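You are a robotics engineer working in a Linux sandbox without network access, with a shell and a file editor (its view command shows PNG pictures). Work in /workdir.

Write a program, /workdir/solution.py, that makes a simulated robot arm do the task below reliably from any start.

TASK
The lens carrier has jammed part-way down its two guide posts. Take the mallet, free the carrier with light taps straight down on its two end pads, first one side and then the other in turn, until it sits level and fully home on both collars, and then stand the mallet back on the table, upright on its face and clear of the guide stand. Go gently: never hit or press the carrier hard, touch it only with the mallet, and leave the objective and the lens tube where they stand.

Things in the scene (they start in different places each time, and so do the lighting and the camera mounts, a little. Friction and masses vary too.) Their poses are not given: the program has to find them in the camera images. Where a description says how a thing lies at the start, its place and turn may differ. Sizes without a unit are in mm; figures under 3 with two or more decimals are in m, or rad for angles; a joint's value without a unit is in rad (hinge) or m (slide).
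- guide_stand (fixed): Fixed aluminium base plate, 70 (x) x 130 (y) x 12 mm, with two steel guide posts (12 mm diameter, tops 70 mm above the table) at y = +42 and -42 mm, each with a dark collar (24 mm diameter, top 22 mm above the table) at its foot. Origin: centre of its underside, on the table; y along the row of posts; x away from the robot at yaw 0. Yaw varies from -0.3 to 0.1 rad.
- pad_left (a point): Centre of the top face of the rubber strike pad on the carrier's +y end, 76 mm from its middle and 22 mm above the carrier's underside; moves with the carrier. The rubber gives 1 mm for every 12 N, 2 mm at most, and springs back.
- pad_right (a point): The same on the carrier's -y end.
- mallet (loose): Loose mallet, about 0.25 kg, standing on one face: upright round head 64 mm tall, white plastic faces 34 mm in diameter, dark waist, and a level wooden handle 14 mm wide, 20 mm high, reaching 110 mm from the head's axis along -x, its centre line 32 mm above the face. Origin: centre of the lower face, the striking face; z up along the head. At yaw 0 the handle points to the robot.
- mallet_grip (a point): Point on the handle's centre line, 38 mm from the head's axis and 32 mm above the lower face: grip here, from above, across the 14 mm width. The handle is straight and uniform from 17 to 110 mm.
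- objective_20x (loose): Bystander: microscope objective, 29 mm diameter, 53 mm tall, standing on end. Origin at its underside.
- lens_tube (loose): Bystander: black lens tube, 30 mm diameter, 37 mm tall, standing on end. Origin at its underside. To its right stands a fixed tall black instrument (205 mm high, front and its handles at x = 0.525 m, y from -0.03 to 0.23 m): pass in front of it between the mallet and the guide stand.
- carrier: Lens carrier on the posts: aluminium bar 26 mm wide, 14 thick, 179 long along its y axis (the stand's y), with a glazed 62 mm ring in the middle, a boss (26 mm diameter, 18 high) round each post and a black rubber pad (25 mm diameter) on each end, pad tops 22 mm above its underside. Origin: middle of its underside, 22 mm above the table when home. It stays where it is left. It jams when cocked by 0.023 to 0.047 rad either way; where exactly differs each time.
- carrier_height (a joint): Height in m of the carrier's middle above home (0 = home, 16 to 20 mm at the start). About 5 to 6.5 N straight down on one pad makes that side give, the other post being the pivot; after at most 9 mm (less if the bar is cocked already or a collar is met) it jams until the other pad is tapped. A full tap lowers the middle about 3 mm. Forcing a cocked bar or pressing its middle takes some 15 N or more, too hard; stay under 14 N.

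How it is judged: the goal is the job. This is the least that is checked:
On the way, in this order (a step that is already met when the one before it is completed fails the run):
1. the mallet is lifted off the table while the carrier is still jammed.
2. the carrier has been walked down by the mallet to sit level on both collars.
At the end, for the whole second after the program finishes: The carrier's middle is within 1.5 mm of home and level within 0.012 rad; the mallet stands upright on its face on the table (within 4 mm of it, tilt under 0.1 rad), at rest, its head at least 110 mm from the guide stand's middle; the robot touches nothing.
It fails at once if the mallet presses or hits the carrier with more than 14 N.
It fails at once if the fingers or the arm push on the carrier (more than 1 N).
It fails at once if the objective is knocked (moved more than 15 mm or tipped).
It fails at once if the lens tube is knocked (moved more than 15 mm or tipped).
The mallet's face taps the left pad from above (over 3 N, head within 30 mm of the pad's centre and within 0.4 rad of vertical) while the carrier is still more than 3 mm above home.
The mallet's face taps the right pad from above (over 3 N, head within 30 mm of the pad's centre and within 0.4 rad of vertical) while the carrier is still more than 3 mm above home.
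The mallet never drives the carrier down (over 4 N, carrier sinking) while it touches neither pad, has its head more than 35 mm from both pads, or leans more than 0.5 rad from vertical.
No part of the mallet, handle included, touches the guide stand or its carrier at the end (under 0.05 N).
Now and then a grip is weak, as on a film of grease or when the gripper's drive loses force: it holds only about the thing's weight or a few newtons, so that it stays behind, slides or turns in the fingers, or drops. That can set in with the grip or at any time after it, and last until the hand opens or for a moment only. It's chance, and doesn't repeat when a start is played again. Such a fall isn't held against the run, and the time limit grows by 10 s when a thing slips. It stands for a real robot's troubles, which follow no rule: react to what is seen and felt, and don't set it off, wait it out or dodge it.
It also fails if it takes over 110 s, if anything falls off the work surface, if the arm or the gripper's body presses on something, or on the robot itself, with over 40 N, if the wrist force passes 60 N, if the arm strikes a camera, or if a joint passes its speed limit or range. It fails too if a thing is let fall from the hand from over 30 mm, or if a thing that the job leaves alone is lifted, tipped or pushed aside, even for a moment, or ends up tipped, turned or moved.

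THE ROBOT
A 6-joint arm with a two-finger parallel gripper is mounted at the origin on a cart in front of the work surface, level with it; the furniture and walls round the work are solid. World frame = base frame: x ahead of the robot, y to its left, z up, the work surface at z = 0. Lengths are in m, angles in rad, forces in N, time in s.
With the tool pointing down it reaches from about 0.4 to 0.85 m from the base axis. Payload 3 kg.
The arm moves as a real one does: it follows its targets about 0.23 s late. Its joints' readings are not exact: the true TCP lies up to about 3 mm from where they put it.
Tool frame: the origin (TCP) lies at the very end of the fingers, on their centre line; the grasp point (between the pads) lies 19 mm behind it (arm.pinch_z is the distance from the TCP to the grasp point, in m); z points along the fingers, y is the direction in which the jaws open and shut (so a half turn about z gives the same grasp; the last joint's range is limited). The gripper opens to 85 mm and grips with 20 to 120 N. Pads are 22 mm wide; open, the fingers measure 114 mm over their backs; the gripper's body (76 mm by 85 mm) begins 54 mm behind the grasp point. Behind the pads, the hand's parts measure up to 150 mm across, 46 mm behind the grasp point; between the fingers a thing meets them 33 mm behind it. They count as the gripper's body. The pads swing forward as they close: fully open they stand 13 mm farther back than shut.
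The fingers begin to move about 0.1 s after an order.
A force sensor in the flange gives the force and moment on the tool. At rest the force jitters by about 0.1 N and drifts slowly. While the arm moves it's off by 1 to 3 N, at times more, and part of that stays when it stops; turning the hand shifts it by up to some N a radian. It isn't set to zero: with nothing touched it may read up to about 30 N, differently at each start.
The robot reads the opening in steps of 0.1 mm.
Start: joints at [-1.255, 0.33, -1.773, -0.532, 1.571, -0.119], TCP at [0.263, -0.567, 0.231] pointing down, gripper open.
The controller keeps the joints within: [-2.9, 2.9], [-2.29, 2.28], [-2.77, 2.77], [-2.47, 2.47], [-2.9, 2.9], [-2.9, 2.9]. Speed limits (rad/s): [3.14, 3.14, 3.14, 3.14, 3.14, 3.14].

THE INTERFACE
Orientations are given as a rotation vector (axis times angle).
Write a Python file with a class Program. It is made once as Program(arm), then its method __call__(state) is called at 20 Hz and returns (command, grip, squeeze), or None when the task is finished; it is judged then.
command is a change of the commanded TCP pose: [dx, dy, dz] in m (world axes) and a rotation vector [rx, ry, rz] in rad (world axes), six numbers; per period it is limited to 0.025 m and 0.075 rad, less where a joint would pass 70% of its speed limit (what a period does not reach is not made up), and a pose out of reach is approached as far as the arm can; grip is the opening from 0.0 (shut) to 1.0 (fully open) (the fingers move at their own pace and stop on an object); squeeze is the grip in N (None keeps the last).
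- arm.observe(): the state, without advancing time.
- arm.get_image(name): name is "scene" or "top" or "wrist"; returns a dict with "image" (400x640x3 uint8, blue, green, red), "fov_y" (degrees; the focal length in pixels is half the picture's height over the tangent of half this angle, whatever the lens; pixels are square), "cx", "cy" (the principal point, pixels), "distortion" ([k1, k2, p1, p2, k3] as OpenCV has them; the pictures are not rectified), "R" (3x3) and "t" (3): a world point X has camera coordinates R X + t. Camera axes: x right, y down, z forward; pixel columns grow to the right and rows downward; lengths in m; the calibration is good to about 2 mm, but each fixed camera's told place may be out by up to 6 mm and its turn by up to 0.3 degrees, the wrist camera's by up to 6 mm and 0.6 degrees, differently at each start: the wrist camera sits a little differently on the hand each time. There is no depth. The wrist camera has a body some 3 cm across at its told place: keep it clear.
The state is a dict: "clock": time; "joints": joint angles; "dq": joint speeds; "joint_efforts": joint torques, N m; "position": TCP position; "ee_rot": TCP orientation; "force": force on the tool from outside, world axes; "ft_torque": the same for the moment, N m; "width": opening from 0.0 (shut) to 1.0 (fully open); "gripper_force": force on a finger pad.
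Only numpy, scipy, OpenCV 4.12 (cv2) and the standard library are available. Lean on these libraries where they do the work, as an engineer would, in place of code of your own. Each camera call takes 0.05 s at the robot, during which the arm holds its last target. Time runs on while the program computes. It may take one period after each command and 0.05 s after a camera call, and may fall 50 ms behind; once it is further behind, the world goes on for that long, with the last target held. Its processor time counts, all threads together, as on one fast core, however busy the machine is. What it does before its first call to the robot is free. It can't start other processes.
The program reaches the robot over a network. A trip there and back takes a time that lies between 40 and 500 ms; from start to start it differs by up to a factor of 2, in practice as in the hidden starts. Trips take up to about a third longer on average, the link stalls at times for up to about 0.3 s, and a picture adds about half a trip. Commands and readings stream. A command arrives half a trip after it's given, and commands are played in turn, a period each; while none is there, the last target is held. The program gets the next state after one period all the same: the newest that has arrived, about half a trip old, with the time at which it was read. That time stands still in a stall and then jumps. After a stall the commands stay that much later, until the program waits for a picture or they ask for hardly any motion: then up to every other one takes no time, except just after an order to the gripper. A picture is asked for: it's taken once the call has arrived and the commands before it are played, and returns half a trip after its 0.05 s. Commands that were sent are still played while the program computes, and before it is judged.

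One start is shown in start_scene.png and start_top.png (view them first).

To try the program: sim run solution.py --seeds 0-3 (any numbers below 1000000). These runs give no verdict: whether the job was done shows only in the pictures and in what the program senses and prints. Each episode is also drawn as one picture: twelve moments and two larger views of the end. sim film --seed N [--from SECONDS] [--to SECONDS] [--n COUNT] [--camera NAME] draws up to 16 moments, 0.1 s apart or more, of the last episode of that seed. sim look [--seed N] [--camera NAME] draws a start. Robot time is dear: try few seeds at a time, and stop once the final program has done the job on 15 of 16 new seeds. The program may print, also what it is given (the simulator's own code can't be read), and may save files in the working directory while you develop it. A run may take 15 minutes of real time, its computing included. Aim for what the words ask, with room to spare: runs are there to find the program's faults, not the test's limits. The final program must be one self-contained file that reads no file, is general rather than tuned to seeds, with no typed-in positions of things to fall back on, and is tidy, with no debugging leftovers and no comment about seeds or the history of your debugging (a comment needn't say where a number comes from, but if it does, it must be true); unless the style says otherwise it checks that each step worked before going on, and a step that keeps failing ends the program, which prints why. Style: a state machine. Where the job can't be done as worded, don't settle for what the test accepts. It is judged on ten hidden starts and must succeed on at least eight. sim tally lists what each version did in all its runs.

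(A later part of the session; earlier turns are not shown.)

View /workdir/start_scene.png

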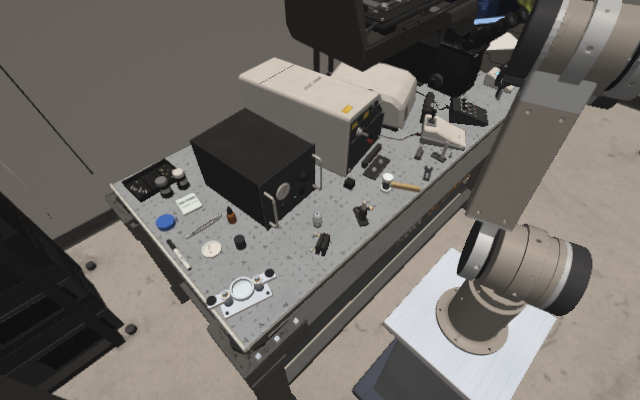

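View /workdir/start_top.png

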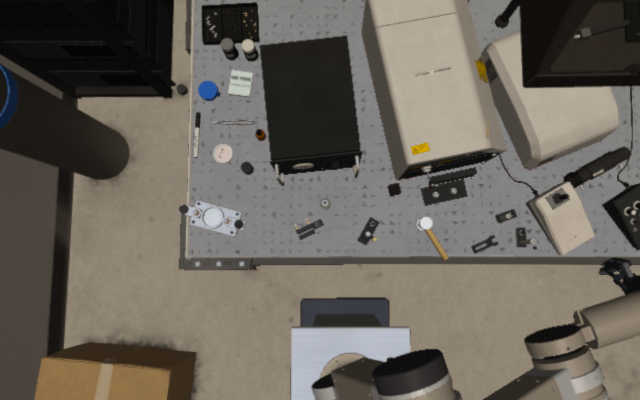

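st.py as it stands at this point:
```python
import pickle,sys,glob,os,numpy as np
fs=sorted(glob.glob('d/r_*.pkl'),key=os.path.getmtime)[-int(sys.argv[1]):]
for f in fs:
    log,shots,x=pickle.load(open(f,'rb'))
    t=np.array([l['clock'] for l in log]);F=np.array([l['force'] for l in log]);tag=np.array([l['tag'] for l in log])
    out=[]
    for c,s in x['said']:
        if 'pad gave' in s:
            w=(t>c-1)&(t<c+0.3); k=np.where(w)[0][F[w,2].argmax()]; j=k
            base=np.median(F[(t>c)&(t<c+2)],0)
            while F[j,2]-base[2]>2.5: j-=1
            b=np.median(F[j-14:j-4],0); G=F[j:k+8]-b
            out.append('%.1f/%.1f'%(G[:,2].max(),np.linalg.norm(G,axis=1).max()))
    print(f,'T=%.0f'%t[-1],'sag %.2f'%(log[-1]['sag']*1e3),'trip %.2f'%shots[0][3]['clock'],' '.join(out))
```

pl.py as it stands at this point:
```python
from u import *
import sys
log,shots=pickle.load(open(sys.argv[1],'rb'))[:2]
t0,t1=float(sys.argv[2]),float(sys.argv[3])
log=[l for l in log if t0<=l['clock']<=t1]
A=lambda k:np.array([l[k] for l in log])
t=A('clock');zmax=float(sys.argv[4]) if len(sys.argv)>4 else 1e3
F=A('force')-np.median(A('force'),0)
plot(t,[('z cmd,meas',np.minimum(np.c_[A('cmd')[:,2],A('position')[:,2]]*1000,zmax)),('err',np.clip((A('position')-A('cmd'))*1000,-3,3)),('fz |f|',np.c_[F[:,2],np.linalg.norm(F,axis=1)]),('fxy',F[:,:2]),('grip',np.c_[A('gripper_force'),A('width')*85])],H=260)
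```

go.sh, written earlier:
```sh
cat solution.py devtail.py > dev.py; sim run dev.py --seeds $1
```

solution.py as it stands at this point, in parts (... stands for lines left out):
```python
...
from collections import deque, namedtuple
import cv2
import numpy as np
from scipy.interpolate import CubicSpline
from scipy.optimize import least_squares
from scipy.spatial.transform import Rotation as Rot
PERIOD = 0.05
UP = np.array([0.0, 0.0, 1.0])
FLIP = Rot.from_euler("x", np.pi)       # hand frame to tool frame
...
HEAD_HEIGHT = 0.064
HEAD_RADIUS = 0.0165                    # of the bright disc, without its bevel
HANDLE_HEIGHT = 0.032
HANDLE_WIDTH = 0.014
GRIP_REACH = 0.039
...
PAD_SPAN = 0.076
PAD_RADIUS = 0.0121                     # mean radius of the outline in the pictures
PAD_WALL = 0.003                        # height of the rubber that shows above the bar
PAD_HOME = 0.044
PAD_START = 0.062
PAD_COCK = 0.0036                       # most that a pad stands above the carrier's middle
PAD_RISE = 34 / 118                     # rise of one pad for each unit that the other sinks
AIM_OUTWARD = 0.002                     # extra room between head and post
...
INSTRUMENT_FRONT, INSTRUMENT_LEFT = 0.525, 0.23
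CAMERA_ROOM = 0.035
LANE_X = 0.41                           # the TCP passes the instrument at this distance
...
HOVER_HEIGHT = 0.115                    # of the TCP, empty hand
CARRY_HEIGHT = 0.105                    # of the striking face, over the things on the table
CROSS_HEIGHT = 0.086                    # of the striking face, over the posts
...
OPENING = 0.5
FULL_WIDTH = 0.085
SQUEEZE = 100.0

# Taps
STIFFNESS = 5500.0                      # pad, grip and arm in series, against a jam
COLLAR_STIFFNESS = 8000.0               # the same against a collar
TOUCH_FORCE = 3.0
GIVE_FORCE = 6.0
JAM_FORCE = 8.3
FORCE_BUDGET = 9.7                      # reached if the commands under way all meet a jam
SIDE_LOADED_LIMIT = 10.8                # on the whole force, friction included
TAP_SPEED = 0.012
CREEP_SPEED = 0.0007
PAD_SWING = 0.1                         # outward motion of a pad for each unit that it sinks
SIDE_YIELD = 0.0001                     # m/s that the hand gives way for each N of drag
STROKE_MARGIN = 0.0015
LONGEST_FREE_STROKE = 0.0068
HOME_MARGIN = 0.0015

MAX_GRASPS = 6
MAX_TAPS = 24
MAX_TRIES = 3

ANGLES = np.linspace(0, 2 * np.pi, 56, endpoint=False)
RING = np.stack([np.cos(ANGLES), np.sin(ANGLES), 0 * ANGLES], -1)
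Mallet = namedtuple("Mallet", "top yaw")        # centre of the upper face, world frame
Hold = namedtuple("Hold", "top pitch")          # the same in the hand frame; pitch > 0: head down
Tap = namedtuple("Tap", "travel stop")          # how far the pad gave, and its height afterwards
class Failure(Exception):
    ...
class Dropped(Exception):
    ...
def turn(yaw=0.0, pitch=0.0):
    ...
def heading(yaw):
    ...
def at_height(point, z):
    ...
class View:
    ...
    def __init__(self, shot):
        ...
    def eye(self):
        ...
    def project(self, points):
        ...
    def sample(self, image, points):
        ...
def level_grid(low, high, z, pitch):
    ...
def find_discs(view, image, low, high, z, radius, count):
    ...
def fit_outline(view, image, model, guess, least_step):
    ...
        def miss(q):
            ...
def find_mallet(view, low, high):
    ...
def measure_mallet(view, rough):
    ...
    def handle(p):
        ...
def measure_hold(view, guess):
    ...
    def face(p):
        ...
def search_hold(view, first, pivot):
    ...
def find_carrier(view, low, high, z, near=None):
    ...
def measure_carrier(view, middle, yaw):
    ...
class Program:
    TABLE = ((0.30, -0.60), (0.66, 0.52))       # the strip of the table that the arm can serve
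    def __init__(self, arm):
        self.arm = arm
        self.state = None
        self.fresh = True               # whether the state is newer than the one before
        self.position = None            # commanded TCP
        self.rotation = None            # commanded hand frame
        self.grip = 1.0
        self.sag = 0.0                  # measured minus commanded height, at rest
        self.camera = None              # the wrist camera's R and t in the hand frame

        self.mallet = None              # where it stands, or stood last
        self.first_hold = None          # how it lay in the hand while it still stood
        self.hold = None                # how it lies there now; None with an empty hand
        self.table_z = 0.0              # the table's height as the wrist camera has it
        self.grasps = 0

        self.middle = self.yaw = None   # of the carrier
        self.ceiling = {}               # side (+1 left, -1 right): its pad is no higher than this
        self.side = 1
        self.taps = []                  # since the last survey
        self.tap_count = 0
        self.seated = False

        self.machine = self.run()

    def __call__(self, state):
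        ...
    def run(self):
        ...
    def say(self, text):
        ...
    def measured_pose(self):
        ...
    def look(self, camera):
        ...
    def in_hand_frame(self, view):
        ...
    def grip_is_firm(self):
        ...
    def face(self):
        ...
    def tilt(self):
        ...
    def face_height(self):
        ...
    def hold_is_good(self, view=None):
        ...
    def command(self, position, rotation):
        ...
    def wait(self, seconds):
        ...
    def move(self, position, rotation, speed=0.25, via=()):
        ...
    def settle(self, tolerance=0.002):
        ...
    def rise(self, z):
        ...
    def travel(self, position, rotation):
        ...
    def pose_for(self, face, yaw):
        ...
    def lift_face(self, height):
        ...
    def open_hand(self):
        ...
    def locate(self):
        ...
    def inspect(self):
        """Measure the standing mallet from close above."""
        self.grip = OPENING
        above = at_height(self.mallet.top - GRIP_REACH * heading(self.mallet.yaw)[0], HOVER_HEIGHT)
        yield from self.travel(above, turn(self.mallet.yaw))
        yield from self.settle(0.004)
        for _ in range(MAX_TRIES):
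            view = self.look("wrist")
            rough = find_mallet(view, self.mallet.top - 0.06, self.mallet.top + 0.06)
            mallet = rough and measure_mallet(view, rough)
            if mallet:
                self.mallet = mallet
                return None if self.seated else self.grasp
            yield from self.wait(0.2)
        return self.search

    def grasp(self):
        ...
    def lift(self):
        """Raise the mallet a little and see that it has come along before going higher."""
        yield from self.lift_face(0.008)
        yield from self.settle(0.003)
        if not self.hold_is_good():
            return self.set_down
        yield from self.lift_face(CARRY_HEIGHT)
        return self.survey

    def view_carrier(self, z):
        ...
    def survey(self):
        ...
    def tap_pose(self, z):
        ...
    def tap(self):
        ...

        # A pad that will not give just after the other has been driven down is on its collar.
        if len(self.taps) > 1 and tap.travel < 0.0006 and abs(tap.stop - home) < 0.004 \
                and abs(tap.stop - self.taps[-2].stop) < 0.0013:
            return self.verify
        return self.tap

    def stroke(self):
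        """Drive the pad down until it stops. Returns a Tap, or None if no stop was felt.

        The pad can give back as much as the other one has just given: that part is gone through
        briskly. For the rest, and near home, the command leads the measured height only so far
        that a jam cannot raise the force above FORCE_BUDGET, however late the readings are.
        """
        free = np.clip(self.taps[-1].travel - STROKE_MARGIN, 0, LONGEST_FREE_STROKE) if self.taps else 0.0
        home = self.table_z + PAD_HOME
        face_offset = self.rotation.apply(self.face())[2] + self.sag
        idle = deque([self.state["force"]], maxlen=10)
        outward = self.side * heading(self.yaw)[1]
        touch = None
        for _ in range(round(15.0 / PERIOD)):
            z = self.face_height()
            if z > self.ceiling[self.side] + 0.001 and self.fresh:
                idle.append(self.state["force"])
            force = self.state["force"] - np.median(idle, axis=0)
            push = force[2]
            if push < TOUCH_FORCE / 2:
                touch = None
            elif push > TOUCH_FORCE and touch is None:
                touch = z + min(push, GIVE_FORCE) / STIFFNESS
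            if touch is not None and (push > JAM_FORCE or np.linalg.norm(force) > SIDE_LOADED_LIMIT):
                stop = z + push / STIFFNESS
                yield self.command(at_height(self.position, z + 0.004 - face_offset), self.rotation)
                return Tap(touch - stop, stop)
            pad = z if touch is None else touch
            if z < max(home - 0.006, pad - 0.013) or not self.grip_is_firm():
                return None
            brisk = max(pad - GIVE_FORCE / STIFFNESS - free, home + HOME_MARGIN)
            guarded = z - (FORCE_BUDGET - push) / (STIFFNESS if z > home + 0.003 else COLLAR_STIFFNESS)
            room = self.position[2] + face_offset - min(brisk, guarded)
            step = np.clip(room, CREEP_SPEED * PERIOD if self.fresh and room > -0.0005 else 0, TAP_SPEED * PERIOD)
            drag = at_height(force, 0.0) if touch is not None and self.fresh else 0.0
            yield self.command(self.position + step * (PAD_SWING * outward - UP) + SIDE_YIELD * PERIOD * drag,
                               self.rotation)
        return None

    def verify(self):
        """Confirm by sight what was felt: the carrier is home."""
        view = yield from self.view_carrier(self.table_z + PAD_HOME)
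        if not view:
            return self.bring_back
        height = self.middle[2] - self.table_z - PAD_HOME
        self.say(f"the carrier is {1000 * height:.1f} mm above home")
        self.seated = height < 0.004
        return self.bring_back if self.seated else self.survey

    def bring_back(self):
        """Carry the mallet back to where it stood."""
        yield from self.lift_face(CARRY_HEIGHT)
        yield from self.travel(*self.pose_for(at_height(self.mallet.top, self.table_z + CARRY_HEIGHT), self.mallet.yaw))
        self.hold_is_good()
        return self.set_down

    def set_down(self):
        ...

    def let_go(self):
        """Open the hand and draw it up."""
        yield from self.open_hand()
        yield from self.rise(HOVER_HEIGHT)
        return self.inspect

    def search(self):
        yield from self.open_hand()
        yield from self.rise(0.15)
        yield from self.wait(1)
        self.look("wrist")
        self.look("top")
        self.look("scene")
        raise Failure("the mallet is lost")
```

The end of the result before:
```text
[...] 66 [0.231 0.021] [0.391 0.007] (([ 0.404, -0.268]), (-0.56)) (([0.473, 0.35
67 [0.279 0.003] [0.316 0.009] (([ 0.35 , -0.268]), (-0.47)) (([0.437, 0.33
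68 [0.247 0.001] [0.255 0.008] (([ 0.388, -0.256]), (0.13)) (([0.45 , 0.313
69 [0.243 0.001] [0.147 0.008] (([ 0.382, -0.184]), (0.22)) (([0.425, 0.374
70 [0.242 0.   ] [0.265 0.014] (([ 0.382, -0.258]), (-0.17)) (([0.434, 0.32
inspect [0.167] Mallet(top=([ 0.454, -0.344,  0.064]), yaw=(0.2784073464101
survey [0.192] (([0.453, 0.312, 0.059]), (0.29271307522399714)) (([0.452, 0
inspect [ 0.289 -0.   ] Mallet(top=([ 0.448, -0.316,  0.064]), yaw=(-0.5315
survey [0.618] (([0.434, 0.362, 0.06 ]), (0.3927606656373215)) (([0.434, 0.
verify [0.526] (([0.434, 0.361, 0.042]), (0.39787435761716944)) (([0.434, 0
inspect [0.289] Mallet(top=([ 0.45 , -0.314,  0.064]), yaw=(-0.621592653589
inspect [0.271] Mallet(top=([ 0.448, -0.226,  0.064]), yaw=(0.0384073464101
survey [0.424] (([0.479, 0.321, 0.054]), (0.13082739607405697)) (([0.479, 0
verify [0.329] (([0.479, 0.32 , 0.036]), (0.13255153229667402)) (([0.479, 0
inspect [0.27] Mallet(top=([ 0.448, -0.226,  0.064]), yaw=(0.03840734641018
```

```bash
cd /workdir; python3 - <<'E'
s=open('solution.py').read()
def rep(a,b):
    global s
    assert s.count(a)==1,a
    s=s.replace(a,b)
rep('''            if z > self.ceiling[self.side] + 0.001 and self.fresh:
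                idle.append(self.state["force"])
''','')
rep('''            if push < TOUCH_FORCE / 2:
                touch = None
            elif''','''            if push < TOUCH_FORCE / 2 or z > self.ceiling[self.side] + 0.002 and push < TOUCH_FORCE:
                touch = None
                if self.fresh:
                    idle.append(self.state["force"])
            elif''')
rep("maxlen=10","maxlen=13")
open('solution.py','w').write(s)
E
sh go.sh 11,1,39,64,51; python3 st.py 5
```

```text
seed 11: ran (70.73 s, 0.13 s of it while the program computed)
  peaks (forces smoothed over 0.04 s; joint_speed as a share of its limit): {'wrist_N': 12.99, 'joint_speed': 0.43}
  printed:
    /workdir/d/r_6.118_1799222236.pkl
       0.0 s  locate
       0.2 s  inspect
       2.8 s  grasp
       5.5 s  lift
       7.4 s  survey
      10.9 s  the carrier is 19.2 mm above home
      18.6 s  left pad gave 6.5 mm, now at 13.4 mm
      25.7 s  right pad gave 8.9 mm, now at 10.9 mm
      30.5 s  left pad gave 8.1 mm, now at 7.3 mm
      36.7 s  right pad gave 8.6 mm, now at 4.7 mm
      41.6 s  left pad gave 8.0 mm, now at 1.0 mm
      48.2 s  right pad gave 5.9 mm, now at 0.1 mm
      53.2 s  left pad gave 1.3 mm, now at 1.0 mm
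      58.7 s  right pad gave -0.3 mm, now at 0.5 mm
      58.7 s  verify
      60.9 s  the carrier is 1.6 mm above home
      60.9 s  bring_back
      63.9 s  set_down
      67.0 s  let_go
      68.2 s  inspect
seed 1: ran (68.52 s, 0.12 s of it while the program computed)
  peaks (forces smoothed over 0.04 s; joint_speed as a share of its limit): {'wrist_N': 10.38, 'joint_speed': 0.29}
  printed:
    /workdir/d/r_0.965_1799222236.pkl
       0.0 s  locate
       0.2 s  inspect
       3.0 s  grasp
       5.5 s  lift
       7.2 s  survey
      10.6 s  the carrier is 20.0 mm above home
      17.3 s  left pad gave 2.9 mm, now at 15.5 mm
      26.2 s  right pad gave 8.6 mm, now at 12.5 mm
      31.3 s  left pad gave 8.3 mm, now at 9.1 mm
      36.7 s  right pad gave 8.3 mm, now at 6.4 mm
      42.0 s  left pad gave 8.2 mm, now at 3.1 mm
      48.4 s  right pad gave 8.0 mm, now at -0.0 mm
      53.6 s  left pad gave 4.3 mm, now at 0.8 mm
      58.0 s  right pad gave -0.0 mm, now at 0.9 mm
      58.0 s  verify
      59.4 s  the carrier is 1.6 mm above home
      59.4 s  bring_back
      62.2 s  set_down
      65.0 s  let_go
      66.2 s  inspect
seed 39: ran (74.48 s, 0.16 s of it while the program computed)
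  peaks (forces smoothed over 0.04 s; joint_speed as a share of its limit): {'wrist_N': 12.9, 'joint_speed': 0.37}
  printed:
    /workdir/d/r_9.360_1799222236.pkl
       0.0 s  locate
       0.2 s  inspect
       2.8 s  grasp
       5.5 s  the grip is not sound
       5.5 s  let_go
       6.8 s  inspect
       7.9 s  grasp
      10.8 s  lift
      12.7 s  survey
      16.2 s  the carrier is 18.6 mm above home
      24.0 s  left pad gave 5.7 mm, now at 13.8 mm
      31.4 s  right pad gave 8.5 mm, now at 11.1 mm
      36.1 s  left pad gave 8.2 mm, now at 7.5 mm
      42.1 s  right pad gave 8.8 mm, now at 4.6 mm
      46.8 s  left pad gave 8.2 mm, now at 1.2 mm
      53.3 s  right pad gave 6.9 mm, now at 0.2 mm
      58.2 s  left pad gave 1.4 mm, now at 1.1 mm
      63.1 s  right pad gave -0.3 mm, now at 0.6 mm
      63.1 s  verify
      64.9 s  the carrier is 1.0 mm above home
      64.9 s  bring_back
      67.6 s  set_down
      70.6 s  let_go
      71.9 s  inspect
seed 64: ran (69.02 s, 0.11 s of it while the program computed)
  peaks (forces smoothed over 0.04 s; joint_speed as a share of its limit): {'wrist_N': 13.71, 'joint_speed': 0.33}
  printed:
    /workdir/d/r_7.882_1799222236.pkl
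       0.0 s  locate
       0.2 s  inspect
       2.9 s  grasp
       5.5 s  lift
       7.3 s  survey
      10.1 s  the carrier is 19.8 mm above home
      16.4 s  left pad gave 1.6 mm, now at 16.2 mm
      25.6 s  right pad gave 8.4 mm, now at 12.3 mm
      30.9 s  left pad gave 8.2 mm, now at 9.8 mm
      36.4 s  right pad gave 8.6 mm, now at 6.0 mm
      41.7 s  left pad gave 8.2 mm, now at 3.8 mm
      48.4 s  right pad gave 8.5 mm, now at -0.2 mm
      54.1 s  left pad gave 4.8 mm, now at 0.8 mm
      58.5 s  right pad gave -0.0 mm, now at 0.8 mm
      58.5 s  verify
      60.0 s  the carrier is 1.4 mm above home
      60.0 s  bring_back
      62.3 s  set_down
      65.4 s  let_go
      66.6 s  inspect
seed 51: ran (70.49 s, 0.12 s of it while the program computed)
  peaks (forces smoothed over 0.04 s; joint_speed as a share of its limit): {'wrist_N': 15.22, 'joint_speed': 0.33}
  printed:
    /workdir/d/r_2.745_1799222287.pkl
       0.0 s  locate
       0.1 s  inspect
       3.1 s  grasp
       6.0 s  lift
       8.1 s  survey
      11.1 s  the carrier is 19.8 mm above home
      17.9 s  left pad gave 2.3 mm, now at 16.2 mm
      28.0 s  right pad gave 8.4 mm, now at 12.2 mm
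      32.9 s  left pad gave 8.4 mm, now at 10.0 mm
      38.8 s  right pad gave 8.5 mm, now at 5.7 mm
      43.5 s  left pad gave 8.4 mm, now at 3.6 mm
      50.2 s  right pad gave 7.9 mm, now at -0.1 mm
      55.0 s  left pad gave 4.3 mm, now at 1.3 mm
      59.3 s  right pad gave -0.4 mm, now at 1.1 mm
      59.3 s  verify
      60.9 s  the carrier is 1.4 mm above home
      60.9 s  bring_back
      63.3 s  set_down
      66.5 s  let_go
      67.7 s  inspect
seed 1 drawn, picture: /workdir/pics/film_12_1.png
seed 11 drawn, picture: /workdir/pics/film_12_11.png
seed 39 drawn, picture: /workdir/pics/film_12_39.png
seed 51 drawn, picture: /workdir/pics/film_12_51.png
seed 64 drawn, picture: /workdir/pics/film_12_64.png
5 run
d/r_0.965_1799222236.pkl T=67 sag 0.64 trip 0.17 10.0/10.1 9.1/9.2 10.1/10.1 9.2/10.0 9.9/10.2 8.8/9.0 10.8/10.8 9.0/9.6
d/r_7.882_1799222236.pkl T=67 sag 0.73 trip 0.18 9.8/9.8 10.2/10.7 11.0/11.9 9.8/9.9 9.7/9.8 9.2/9.5 10.4/10.9 9.7/11.9
d/r_6.118_1799222236.pkl T=69 sag 0.71 trip 0.23 9.3/10.2 10.3/11.2 11.6/11.8 9.8/10.1 10.4/10.7 9.5/9.9 10.7/10.8 9.4/10.3
d/r_9.360_1799222236.pkl T=73 sag 0.75 trip 0.25 11.9/12.4 9.6/10.0 12.1/12.6 10.0/10.6 11.9/12.1 10.5/11.2 11.2/11.6 10.4/11.8
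d/r_2.745_1799222287.pkl T=69 sag 0.72 trip 0.15 9.7/9.7 10.6/11.1 11.5/11.8 10.3/10.7 10.8/10.9 10.3/11.0 12.4/12.4 9.7/11.3
```

```bash
cd /workdir; python3 pl.py d/r_9.360*.pkl 18 64 75; python3 -c "
import pickle,glob,numpy as np
np.set_printoptions(precision=2,suppress=True,linewidth=200)
log,shots,x=pickle.load(open(glob.glob('d/r_9.360*')[0],'rb'))
print([(round(l['clock'],2),round(l['gripper_force']),round(l['width']*85,1)) for l in log if 4.7<l['clock']<5.7])
for f,a,b in (('r_9.360',34.3,36.2),('r_2.745',53.6,55.1)):
  log,shots,x=pickle.load(open(glob.glob('d/%s*'%f)[0],'rb'))
  for l in log:
    if a<l['clock']<b: print('%.2f c %.2f m %.2f'%(l['clock'],l['cmd'][2]*1e3,l['position'][2]*1e3),l['force'],'%.2f'%l['gripper_force'])
"
```

View /workdir/m.png

```text
[(4.72, 0, 33.0), (4.76, 0, 28.1), (4.83, 0, 16.9), (4.88, 97, 12.4), (4.94, 97, 12.4), (4.98, 97, 12.4), (5.04, 98, 12.4), (5.08, 98, 12.4), (5.14, 38, 13.4), (5.19, 32, 13.5), (5.59, 31, 13.5), (5.63, 31, 13.5), (5.69, 31, 13.5)]
34.36 c 63.26 m 68.70 [-8.18  8.25  0.76] 97.84
34.41 c 63.22 m 68.11 [-7.55  9.32  1.06] 97.89
34.46 c 63.19 m 67.49 [-7.84  9.91  1.39] 98.00
34.51 c 63.15 m 66.87 [-7.23  9.55  1.38] 98.06
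34.56 c 63.12 m 66.25 [-7.64 10.87  1.36] 98.07
34.61 c 63.08 m 65.60 [-7.2  11.52  1.02] 98.10
34.66 c 63.05 m 65.05 [-7.37 11.57  1.04] 98.11
34.69 c 63.01 m 64.75 [-7.53 11.69  0.97] 98.12
34.76 c 62.98 m 64.30 [-7.6  11.9   1.39] 98.14
34.81 c 62.72 m 64.07 [-7.5  12.11  1.14] 98.16
34.86 c 62.59 m 63.91 [-7.36 11.93  1.32] 98.16
34.90 c 62.53 m 63.80 [-7.81 11.91  1.61] 98.12
34.96 c 62.34 m 63.68 [-7.36 12.41  1.27] 98.17
35.00 c 62.22 m 63.60 [-7.49 12.    1.05] 98.14
35.05 c 62.19 m 63.49 [-7.45 11.67  1.82] 98.13
35.11 c 62.05 m 63.38 [-7.49 11.59  1.37] 98.12
35.16 c 61.93 m 63.23 [-7.85 11.59  1.54] 98.11
35.20 c 61.76 m 63.07 [-7.7  11.86  1.55] 98.11
35.25 c 61.47 m 62.87 [-7.82 11.74  1.08] 98.15
35.28 c 61.40 m 62.83 [-8.68 11.87  0.9 ] 98.09
35.37 c 61.22 m 62.69 [-9.31 11.73  0.62] 98.11
35.40 c 61.19 m 62.60 [-9.39 12.37  1.04] 98.12
35.46 c 61.15 m 62.48 [-8.75 12.42  1.72] 98.13
35.51 c 61.12 m 62.37 [-9.08 12.38  2.37] 98.20
35.56 c 61.08 m 62.26 [-8.77 11.94  2.87] 98.34
35.60 c 65.43 m 62.16 [-9.46 12.7   3.56] 98.46
35.65 c 66.40 m 62.04 [-9.72 12.71  4.08] 98.55
35.69 c 69.18 m 61.91 [-9.99 13.01  4.62] 98.63
35.76 c 73.45 m 61.75 [-10.58  13.     5.26] 98.76
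35.81 c 78.68 m 61.66 [-10.67  13.44   6.1 ] 98.84
35.86 c 84.25 m 61.58 [-10.68  13.68   6.61] 98.90
35.91 c 89.48 m 61.56 [-10.9   13.42   6.66] 98.91
35.94 c 93.75 m 61.56 [-10.86  13.39   6.77] 98.91
36.01 c 96.54 m 61.57 [-11.03  13.24   6.53] 98.92
36.05 c 97.50 m 61.83 [-10.92  12.57   4.58] 98.56
36.11 c 97.50 m 62.97 [-9.04 10.25 -4.83] 97.43
36.16 c 97.50 m 64.71 [-9.86 10.05 -7.36] 97.09
53.62 c 56.38 m 57.54 [ 5.9  -3.34  8.96] 98.10
53.67 c 56.23 m 57.39 [ 5.91 -2.44  9.03] 98.10
53.73 c 56.14 m 57.30 [ 5.72 -2.59  9.09] 98.10
53.77 c 56.03 m 57.22 [ 5.77 -2.54  8.87] 98.11
53.83 c 55.97 m 57.14 [ 5.78 -2.26  9.07] 98.12
53.87 c 55.93 m 57.08 [ 5.91 -1.88  9.19] 98.13
53.92 c 55.79 m 56.97 [ 5.7  -1.62  9.01] 98.14
53.96 c 55.73 m 56.89 [ 6.28 -1.52  9.23] 98.15
54.02 c 55.63 m 56.85 [ 3.78 -3.42  8.64] 98.13
54.05 c 55.51 m 56.77 [ 4.47 -2.82  8.34] 98.12
54.11 c 55.36 m 56.62 [ 4.15 -2.28  8.37] 98.12
54.15 c 55.26 m 56.52 [ 4.55 -2.28  8.32] 98.12
54.22 c 55.15 m 56.40 [ 4.57 -2.02  8.46] 98.12
54.27 c 55.05 m 56.27 [ 4.99 -1.7   8.71] 98.16
54.33 c 55.01 m 56.17 [ 4.78 -1.6   9.19] 98.19
54.37 c 54.97 m 56.10 [ 4.54 -1.61  9.98] 98.25
54.42 c 54.94 m 56.00 [ 4.52 -1.83 11.2 ] 98.43
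54.48 c 59.20 m 55.92 [ 4.03 -2.4  12.24] 98.62
54.52 c 60.36 m 55.83 [ 3.57 -2.9  12.61] 98.75
54.57 c 63.69 m 55.76 [ 3.43 -2.77 13.08] 98.84
54.62 c 68.79 m 55.65 [ 2.96 -3.26 14.18] 98.96
54.67 c 75.05 m 55.59 [ 2.73 -3.7  14.44] 99.04
54.72 c 81.72 m 55.52 [ 2.51 -3.66 14.97] 99.13
54.77 c 87.98 m 55.49 [ 2.77 -3.66 15.05] 99.15
54.82 c 93.08 m 55.49 [ 2.43 -3.77 15.47] 99.15
54.86 c 96.41 m 55.50 [ 2.55 -3.72 15.21] 99.15
54.91 c 97.57 m 55.86 [ 2.68 -4.25 12.38] 98.74
54.98 c 97.57 m 57.38 [ 3.35 -5.31  1.81] 97.35
55.02 c 97.57 m 60.01 [ 2.36 -5.25  1.67] 97.32
55.08 c 97.57 m 64.38 [ 3.47 -4.66  1.43] 97.32
```

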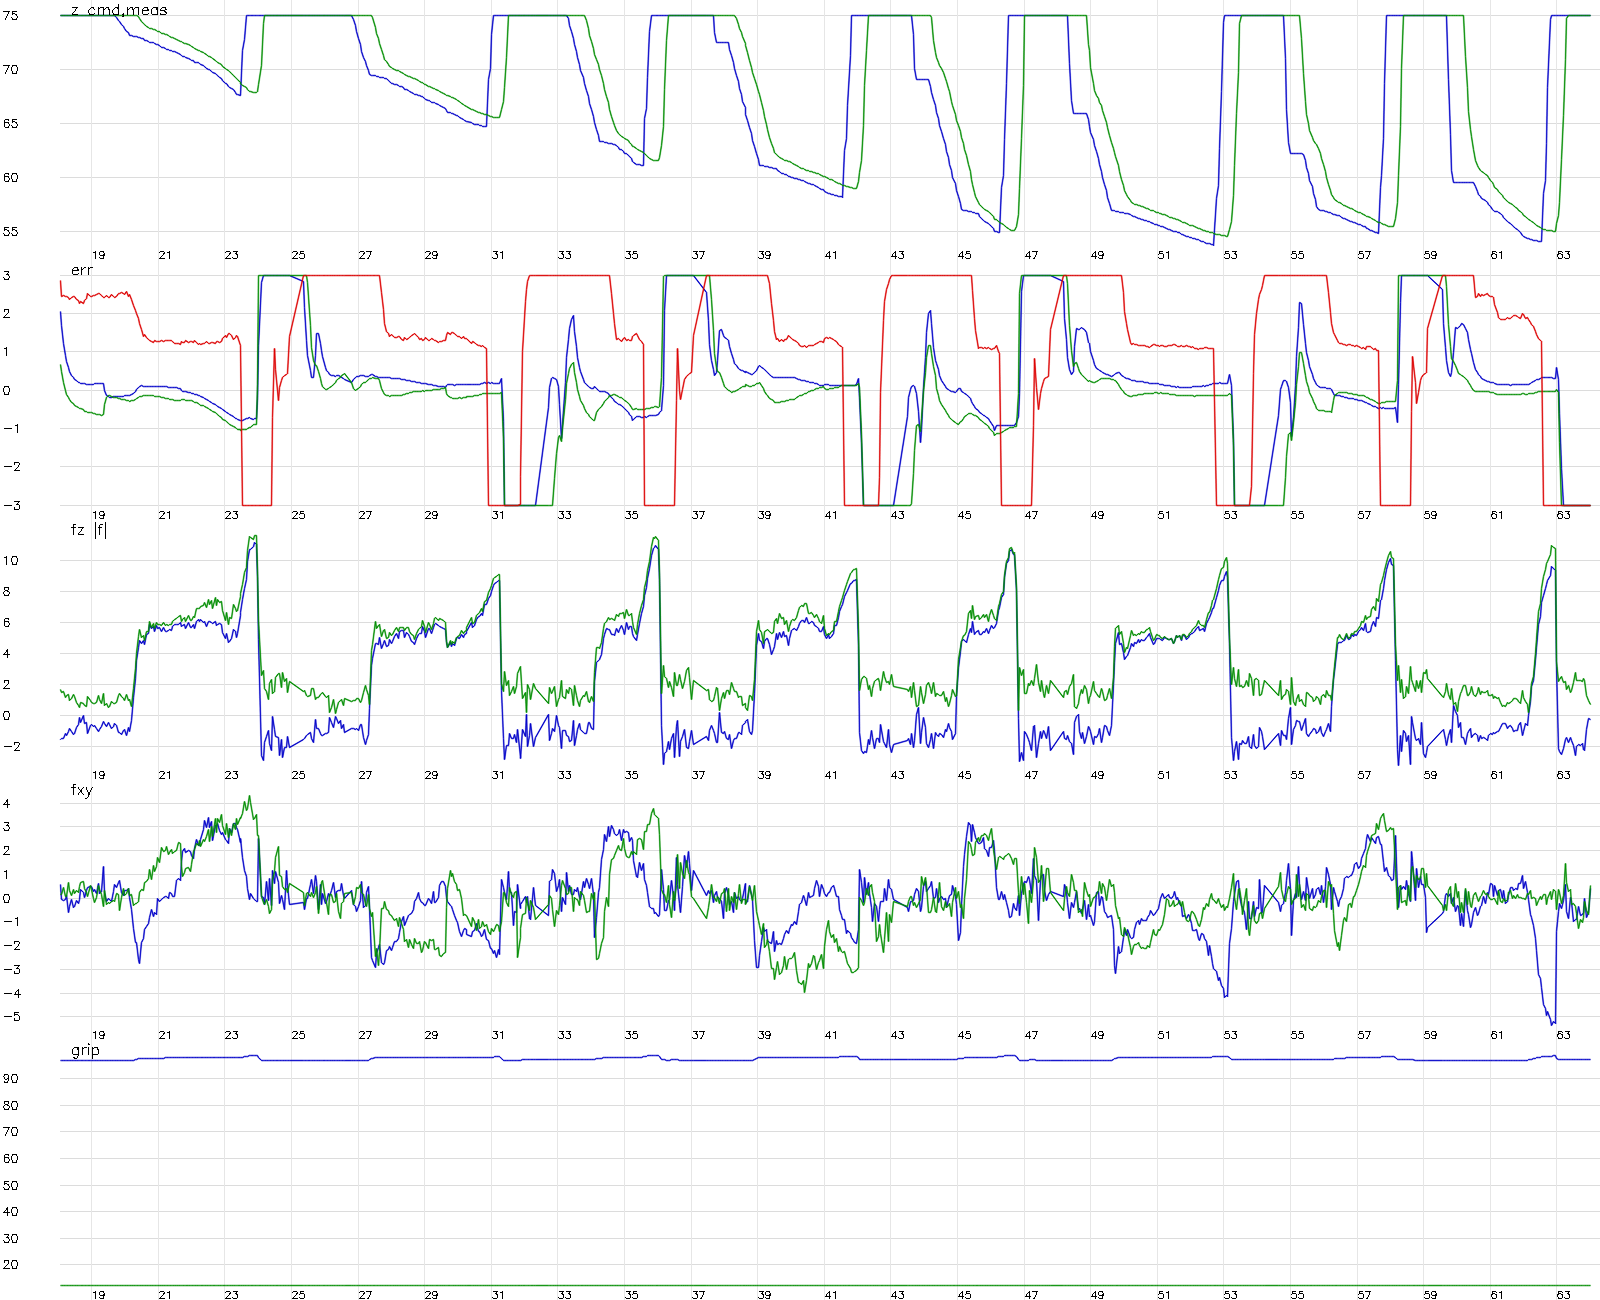

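```bash
cd /workdir; python3 - <<'E'
s=open('solution.py').read()
def rep(a,b):
    global s
    assert s.count(a)==1,a
    s=s.replace(a,b)
a=s.index('    def stroke(self)'); b=s.index('    def verify')
s=s[:a]+'''    def stroke(self):
        """Drive the pad down until it stops. Returns a Tap, or None if no stop was felt.

        After the other side has been driven into its jam, this one is free for a known way: that
        part is gone through briskly. For the rest, and near home, the hand is slow and the command
        leads the measured height only so far that a stop cannot raise the force above FORCE_BUDGET,
        however late the readings are.
        """
        free = 0.0
        if self.taps and self.taps[-1].travel > 0.001:
            free = np.clip(self.taps[-1].travel - STROKE_MARGIN, *FREE_STROKE)
        home = self.table_z + PAD_HOME
        face_offset = self.rotation.apply(self.face())[2] + self.sag
        outward = self.side * heading(self.yaw)[1]
        idle = deque([self.state["force"]], maxlen=13)      # readings with nothing touched
        clear = self.face_height()                          # the pad was not above this
        touch = None
        for _ in range(round(20.0 / PERIOD)):
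            z = self.face_height()
            force = self.state["force"] - np.median(idle, axis=0)
            push = force[2]
            if push < (TOUCH_FORCE if z > self.ceiling[self.side] + 0.002 else TOUCH_FORCE / 2):
                touch, clear = None, z
                if self.fresh:
                    idle.append(self.state["force"])
            elif push > TOUCH_FORCE and touch is None:
                touch = z + min(push, GIVE_FORCE) / STIFFNESS
            if touch is not None and (push > JAM_FORCE or np.linalg.norm(force) > SIDE_LOADED_LIMIT):
                stop = z + push / STIFFNESS
                yield self.command(at_height(self.position, z + 0.006 - face_offset), self.rotation)
                return Tap(touch - stop, stop)
            if z < max(home - 0.006, clear - 0.013) or not self.grip_is_firm():
                return None

            commanded = self.position[2] + face_offset
            brisk = commanded - max(clear - GIVE_FORCE / STIFFNESS - free, home + HOME_MARGIN)
            stiffness = STIFFNESS if z > home + 0.003 else COLLAR_STIFFNESS
            guarded = commanded - z + (FORCE_BUDGET - push) / stiffness
            slowest = CREEP_SPEED if self.fresh and guarded > -0.0003 else 0.0
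            fastest = TAP_SPEED if touch is None else FEEL_SPEED
            step = max(min(brisk, TAP_SPEED * PERIOD), np.clip(guarded, slowest * PERIOD, fastest * PERIOD))
            drag = at_height(force, 0.0) if touch is not None and self.fresh else 0.0
            yield self.command(self.position + step * (PAD_SWING * outward - UP) + SIDE_YIELD * PERIOD * drag,
                               self.rotation)
        return None

'''+s[b:]
rep("CREEP_SPEED = 0.0007\n","FEEL_SPEED = 0.0011\nCREEP_SPEED = 0.0005\n")
rep("LONGEST_FREE_STROKE = 0.0068\nHOME_MARGIN = 0.0015","FREE_STROKE = 0.004, 0.007              # least and most that is taken to be free after a jam\nHOME_MARGIN = 0.0018")
rep("STROKE_MARGIN = 0.0015","STROKE_MARGIN = 0.0013")
rep("FORCE_BUDGET = 9.7  ","FORCE_BUDGET = 9.4  ")
rep("JAM_FORCE = 8.3","JAM_FORCE = 8.2")
rep("        self.mallet = None              # where it stands, or stood last\n","        self.mallet = None              # where it stands, or stood last\n        self.rest = None                # where it stood at the start: a place known to be free\n")
rep('''                self.mallet = mallet
                return None if self.seated else self.grasp
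''','''                self.mallet, self.rest = mallet, self.rest or mallet
                if self.seated and np.linalg.norm(mallet.top - self.rest.top) < 0.03:
                    self.say("done: the carrier is home and the mallet stands on its face")
                    return None
                return self.grasp
''')
rep('''        yield from self.lift_face(CARRY_HEIGHT)
        return self.survey
''','''        yield from self.lift_face(CARRY_HEIGHT)
        return self.bring_back if self.seated else self.survey
''')
rep('''        yield from self.lift_face(CARRY_HEIGHT)
        yield from self.travel(*self.pose_for(at_height(self.mallet.top''','''        self.mallet = self.rest
        yield from self.lift_face(CARRY_HEIGHT)
        yield from self.travel(*self.pose_for(at_height(self.mallet.top''')
a=s.index('    def search(self)')
s=s[:a]+'''    def search(self):
        """Find a mallet that is not where it should be, with the arm out of the top camera's way."""
        self.searches += 1
        if self.searches > MAX_TRIES:
            raise Failure("the mallet cannot be found again")
        yield from self.open_hand()
        yield from self.rise(0.15)
        for camera in ("wrist", "top"):
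            yield from self.settle(0.004)
            self.mallet = find_mallet(self.look(camera), *self.TABLE)
            if self.mallet:
                return self.inspect
            if camera == "wrist":
                yield from self.travel(np.array([LANE_X, -np.sign(self.position[1]) * 0.25, 0.15]), turn())
        self.look("scene")
        raise Failure("the mallet does not stand upright on the table")
'''
rep("        self.grasps = 0\n","        self.grasps = self.searches = 0\n")
open('solution.py','w').write(s)
E
sh go.sh 100-107 > o.txt; grep -v -E "pad gave|locate|peaks" o.txt; python3 st.py 8
```

```text
seed 100: ran (72.45 s, 0.05 s of it while the program computed)
  printed:
    /workdir/d/r_9.465_1799222414.pkl
       0.2 s  inspect
       2.4 s  grasp
       5.0 s  lift
       6.8 s  survey
      10.1 s  the carrier is 19.4 mm above home
      61.1 s  verify
      62.8 s  the carrier is 1.3 mm above home
      62.8 s  bring_back
      65.7 s  set_down
      68.8 s  let_go
      70.0 s  inspect
      71.0 s  done: the carrier is home and the mallet stands on its face
seed 101: ran (70.74 s, 0.07 s of it while the program computed)
  printed:
    /workdir/d/r_8.633_1799222414.pkl
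       0.2 s  inspect
       3.4 s  grasp
       6.0 s  lift
       7.8 s  survey
      10.6 s  the carrier is 19.8 mm above home
      60.7 s  verify
      62.2 s  the carrier is 1.0 mm above home
      62.2 s  bring_back
      64.2 s  set_down
      67.1 s  let_go
      68.3 s  inspect
      69.3 s  done: the carrier is home and the mallet stands on its face
seed 102: ran (70.69 s, 0.12 s of it while the program computed)
  printed:
    /workdir/d/r_7.983_1799222414.pkl
       0.2 s  inspect
       3.9 s  grasp
       6.5 s  the grip is not sound
       6.5 s  let_go
       7.7 s  inspect
       8.7 s  grasp
      11.3 s  lift
      13.1 s  survey
      16.0 s  the carrier is 20.3 mm above home
      60.4 s  verify
      61.9 s  the carrier is 1.5 mm above home
      61.9 s  bring_back
      64.2 s  set_down
      67.1 s  let_go
      68.3 s  inspect
      69.3 s  done: the carrier is home and the mallet stands on its face
seed 103: ran (77.79 s, 0.16 s of it while the program computed)
  printed:
    /workdir/d/r_1.984_1799222414.pkl
       0.2 s  inspect
       2.7 s  grasp
       5.5 s  the grip is not sound
       5.5 s  let_go
       7.0 s  inspect
       8.2 s  grasp
      11.1 s  lift
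      13.1 s  survey
      16.5 s  the carrier is 19.1 mm above home
      66.0 s  verify
      67.8 s  the carrier is 1.6 mm above home
      67.8 s  bring_back
      70.7 s  set_down
      73.8 s  let_go
      75.1 s  inspect
      76.3 s  done: the carrier is home and the mallet stands on its face
seed 104: ran (72.78 s, 0.13 s of it while the program computed)
  printed:
    /workdir/d/r_1.543_1799222467.pkl
       0.2 s  inspect
       2.9 s  grasp
       5.5 s  lift
       7.4 s  survey
      10.6 s  the carrier is 20.0 mm above home
      61.5 s  verify
      63.0 s  the carrier is 1.6 mm above home
      63.0 s  bring_back
      65.7 s  set_down
      69.0 s  let_go
      70.2 s  inspect
      71.3 s  done: the carrier is home and the mallet stands on its face
seed 105: ran (73.68 s, 0.11 s of it while the program computed)
  printed:
    /workdir/d/r_3.292_1799222469.pkl
       0.2 s  inspect
       3.0 s  grasp
       5.8 s  lift
       7.6 s  survey
      11.5 s  the carrier is 19.6 mm above home
      62.2 s  verify
      63.8 s  the carrier is 1.0 mm above home
      63.8 s  bring_back
      66.8 s  set_down
      69.9 s  let_go
      71.2 s  inspect
      72.2 s  done: the carrier is home and the mallet stands on its face
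seed 106: ran (84.47 s, 0.16 s of it while the program computed)
  printed:
    /workdir/d/r_0.808_1799222471.pkl
       0.2 s  inspect
       3.1 s  grasp
       6.1 s  the grip is not sound
       6.1 s  let_go
       7.3 s  inspect
       8.5 s  grasp
      11.3 s  the grip is not sound
      11.3 s  let_go
      12.5 s  inspect
      13.7 s  grasp
      16.5 s  lift
      18.4 s  survey
      21.4 s  the carrier is 18.9 mm above home
      73.5 s  verify
      75.2 s  the carrier is 1.3 mm above home
      75.2 s  bring_back
      77.4 s  set_down
      80.6 s  let_go
      81.9 s  inspect
      83.0 s  done: the carrier is home and the mallet stands on its face
seed 107: ran (73.03 s, 0.15 s of it while the program computed)
  printed:
    /workdir/d/r_1.430_1799222474.pkl
       0.2 s  inspect
       2.7 s  grasp
       5.5 s  lift
       7.3 s  survey
      10.5 s  the carrier is 18.9 mm above home
      61.9 s  verify
      63.4 s  the carrier is 1.3 mm above home
      63.4 s  bring_back
      66.1 s  set_down
      69.3 s  let_go
      70.5 s  inspect
      71.6 s  done: the carrier is home and the mallet stands on its face
seed 100 drawn, picture: /workdir/pics/film_20_100.png
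seed 101 drawn, picture: /workdir/pics/film_20_101.png
seed 102 drawn, picture: /workdir/pics/film_20_102.png
seed 103 drawn, picture: /workdir/pics/film_20_103.png
seed 104 drawn, picture: /workdir/pics/film_20_104.png
seed 105 drawn, picture: /workdir/pics/film_20_105.png
seed 106 drawn, picture: /workdir/pics/film_20_106.png
seed 107 drawn, picture: /workdir/pics/film_20_107.png
8 run
d/r_8.633_1799222414.pkl T=69 sag 0.70 trip 0.17 9.1/9.5 9.5/9.8 9.4/9.9 9.5/9.7 9.2/9.2 9.5/10.2 9.8/10.2 8.5/8.9
d/r_7.983_1799222414.pkl T=69 sag 0.95 trip 0.17 9.9/10.8 9.0/9.9 9.6/10.6 10.3/10.4 10.0/10.9 9.6/10.0 10.3/10.5 9.5/9.9
d/r_9.465_1799222414.pkl T=71 sag 0.72 trip 0.22 9.1/10.3 8.7/8.9 10.2/10.8 9.5/9.6 10.1/10.4 9.0/9.3 8.6/10.3 9.7/11.4
d/r_1.984_1799222414.pkl T=76 sag 0.94 trip 0.24 9.8/10.2 9.6/9.8 9.9/10.6 9.6/9.9 9.5/9.7 10.1/10.8 11.4/11.7 10.8/12.0
d/r_1.543_1799222467.pkl T=71 sag 0.72 trip 0.23 9.3/10.0 10.1/10.1 9.6/9.7 9.8/10.5 8.6/9.5 8.7/9.0 10.7/11.1 8.8/9.7
d/r_3.292_1799222469.pkl T=72 sag 0.76 trip 0.22 9.7/9.8 9.7/10.1 9.6/10.2 9.3/9.6 9.8/10.4 8.8/11.2 11.1/11.4 10.3/11.2
d/r_1.430_1799222474.pkl T=71 sag 0.72 trip 0.23 10.3/11.0 9.7/10.1 9.7/9.8 9.2/10.3 9.2/9.4 10.2/10.3 10.2/10.7 9.3/11.3
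d/r_0.808_1799222471.pkl T=83 sag 0.80 trip 0.24 9.0/9.4 9.8/10.3 9.5/9.5 9.6/10.0 10.0/10.0 10.8/12.0 9.5/9.6 10.2/11.8
```

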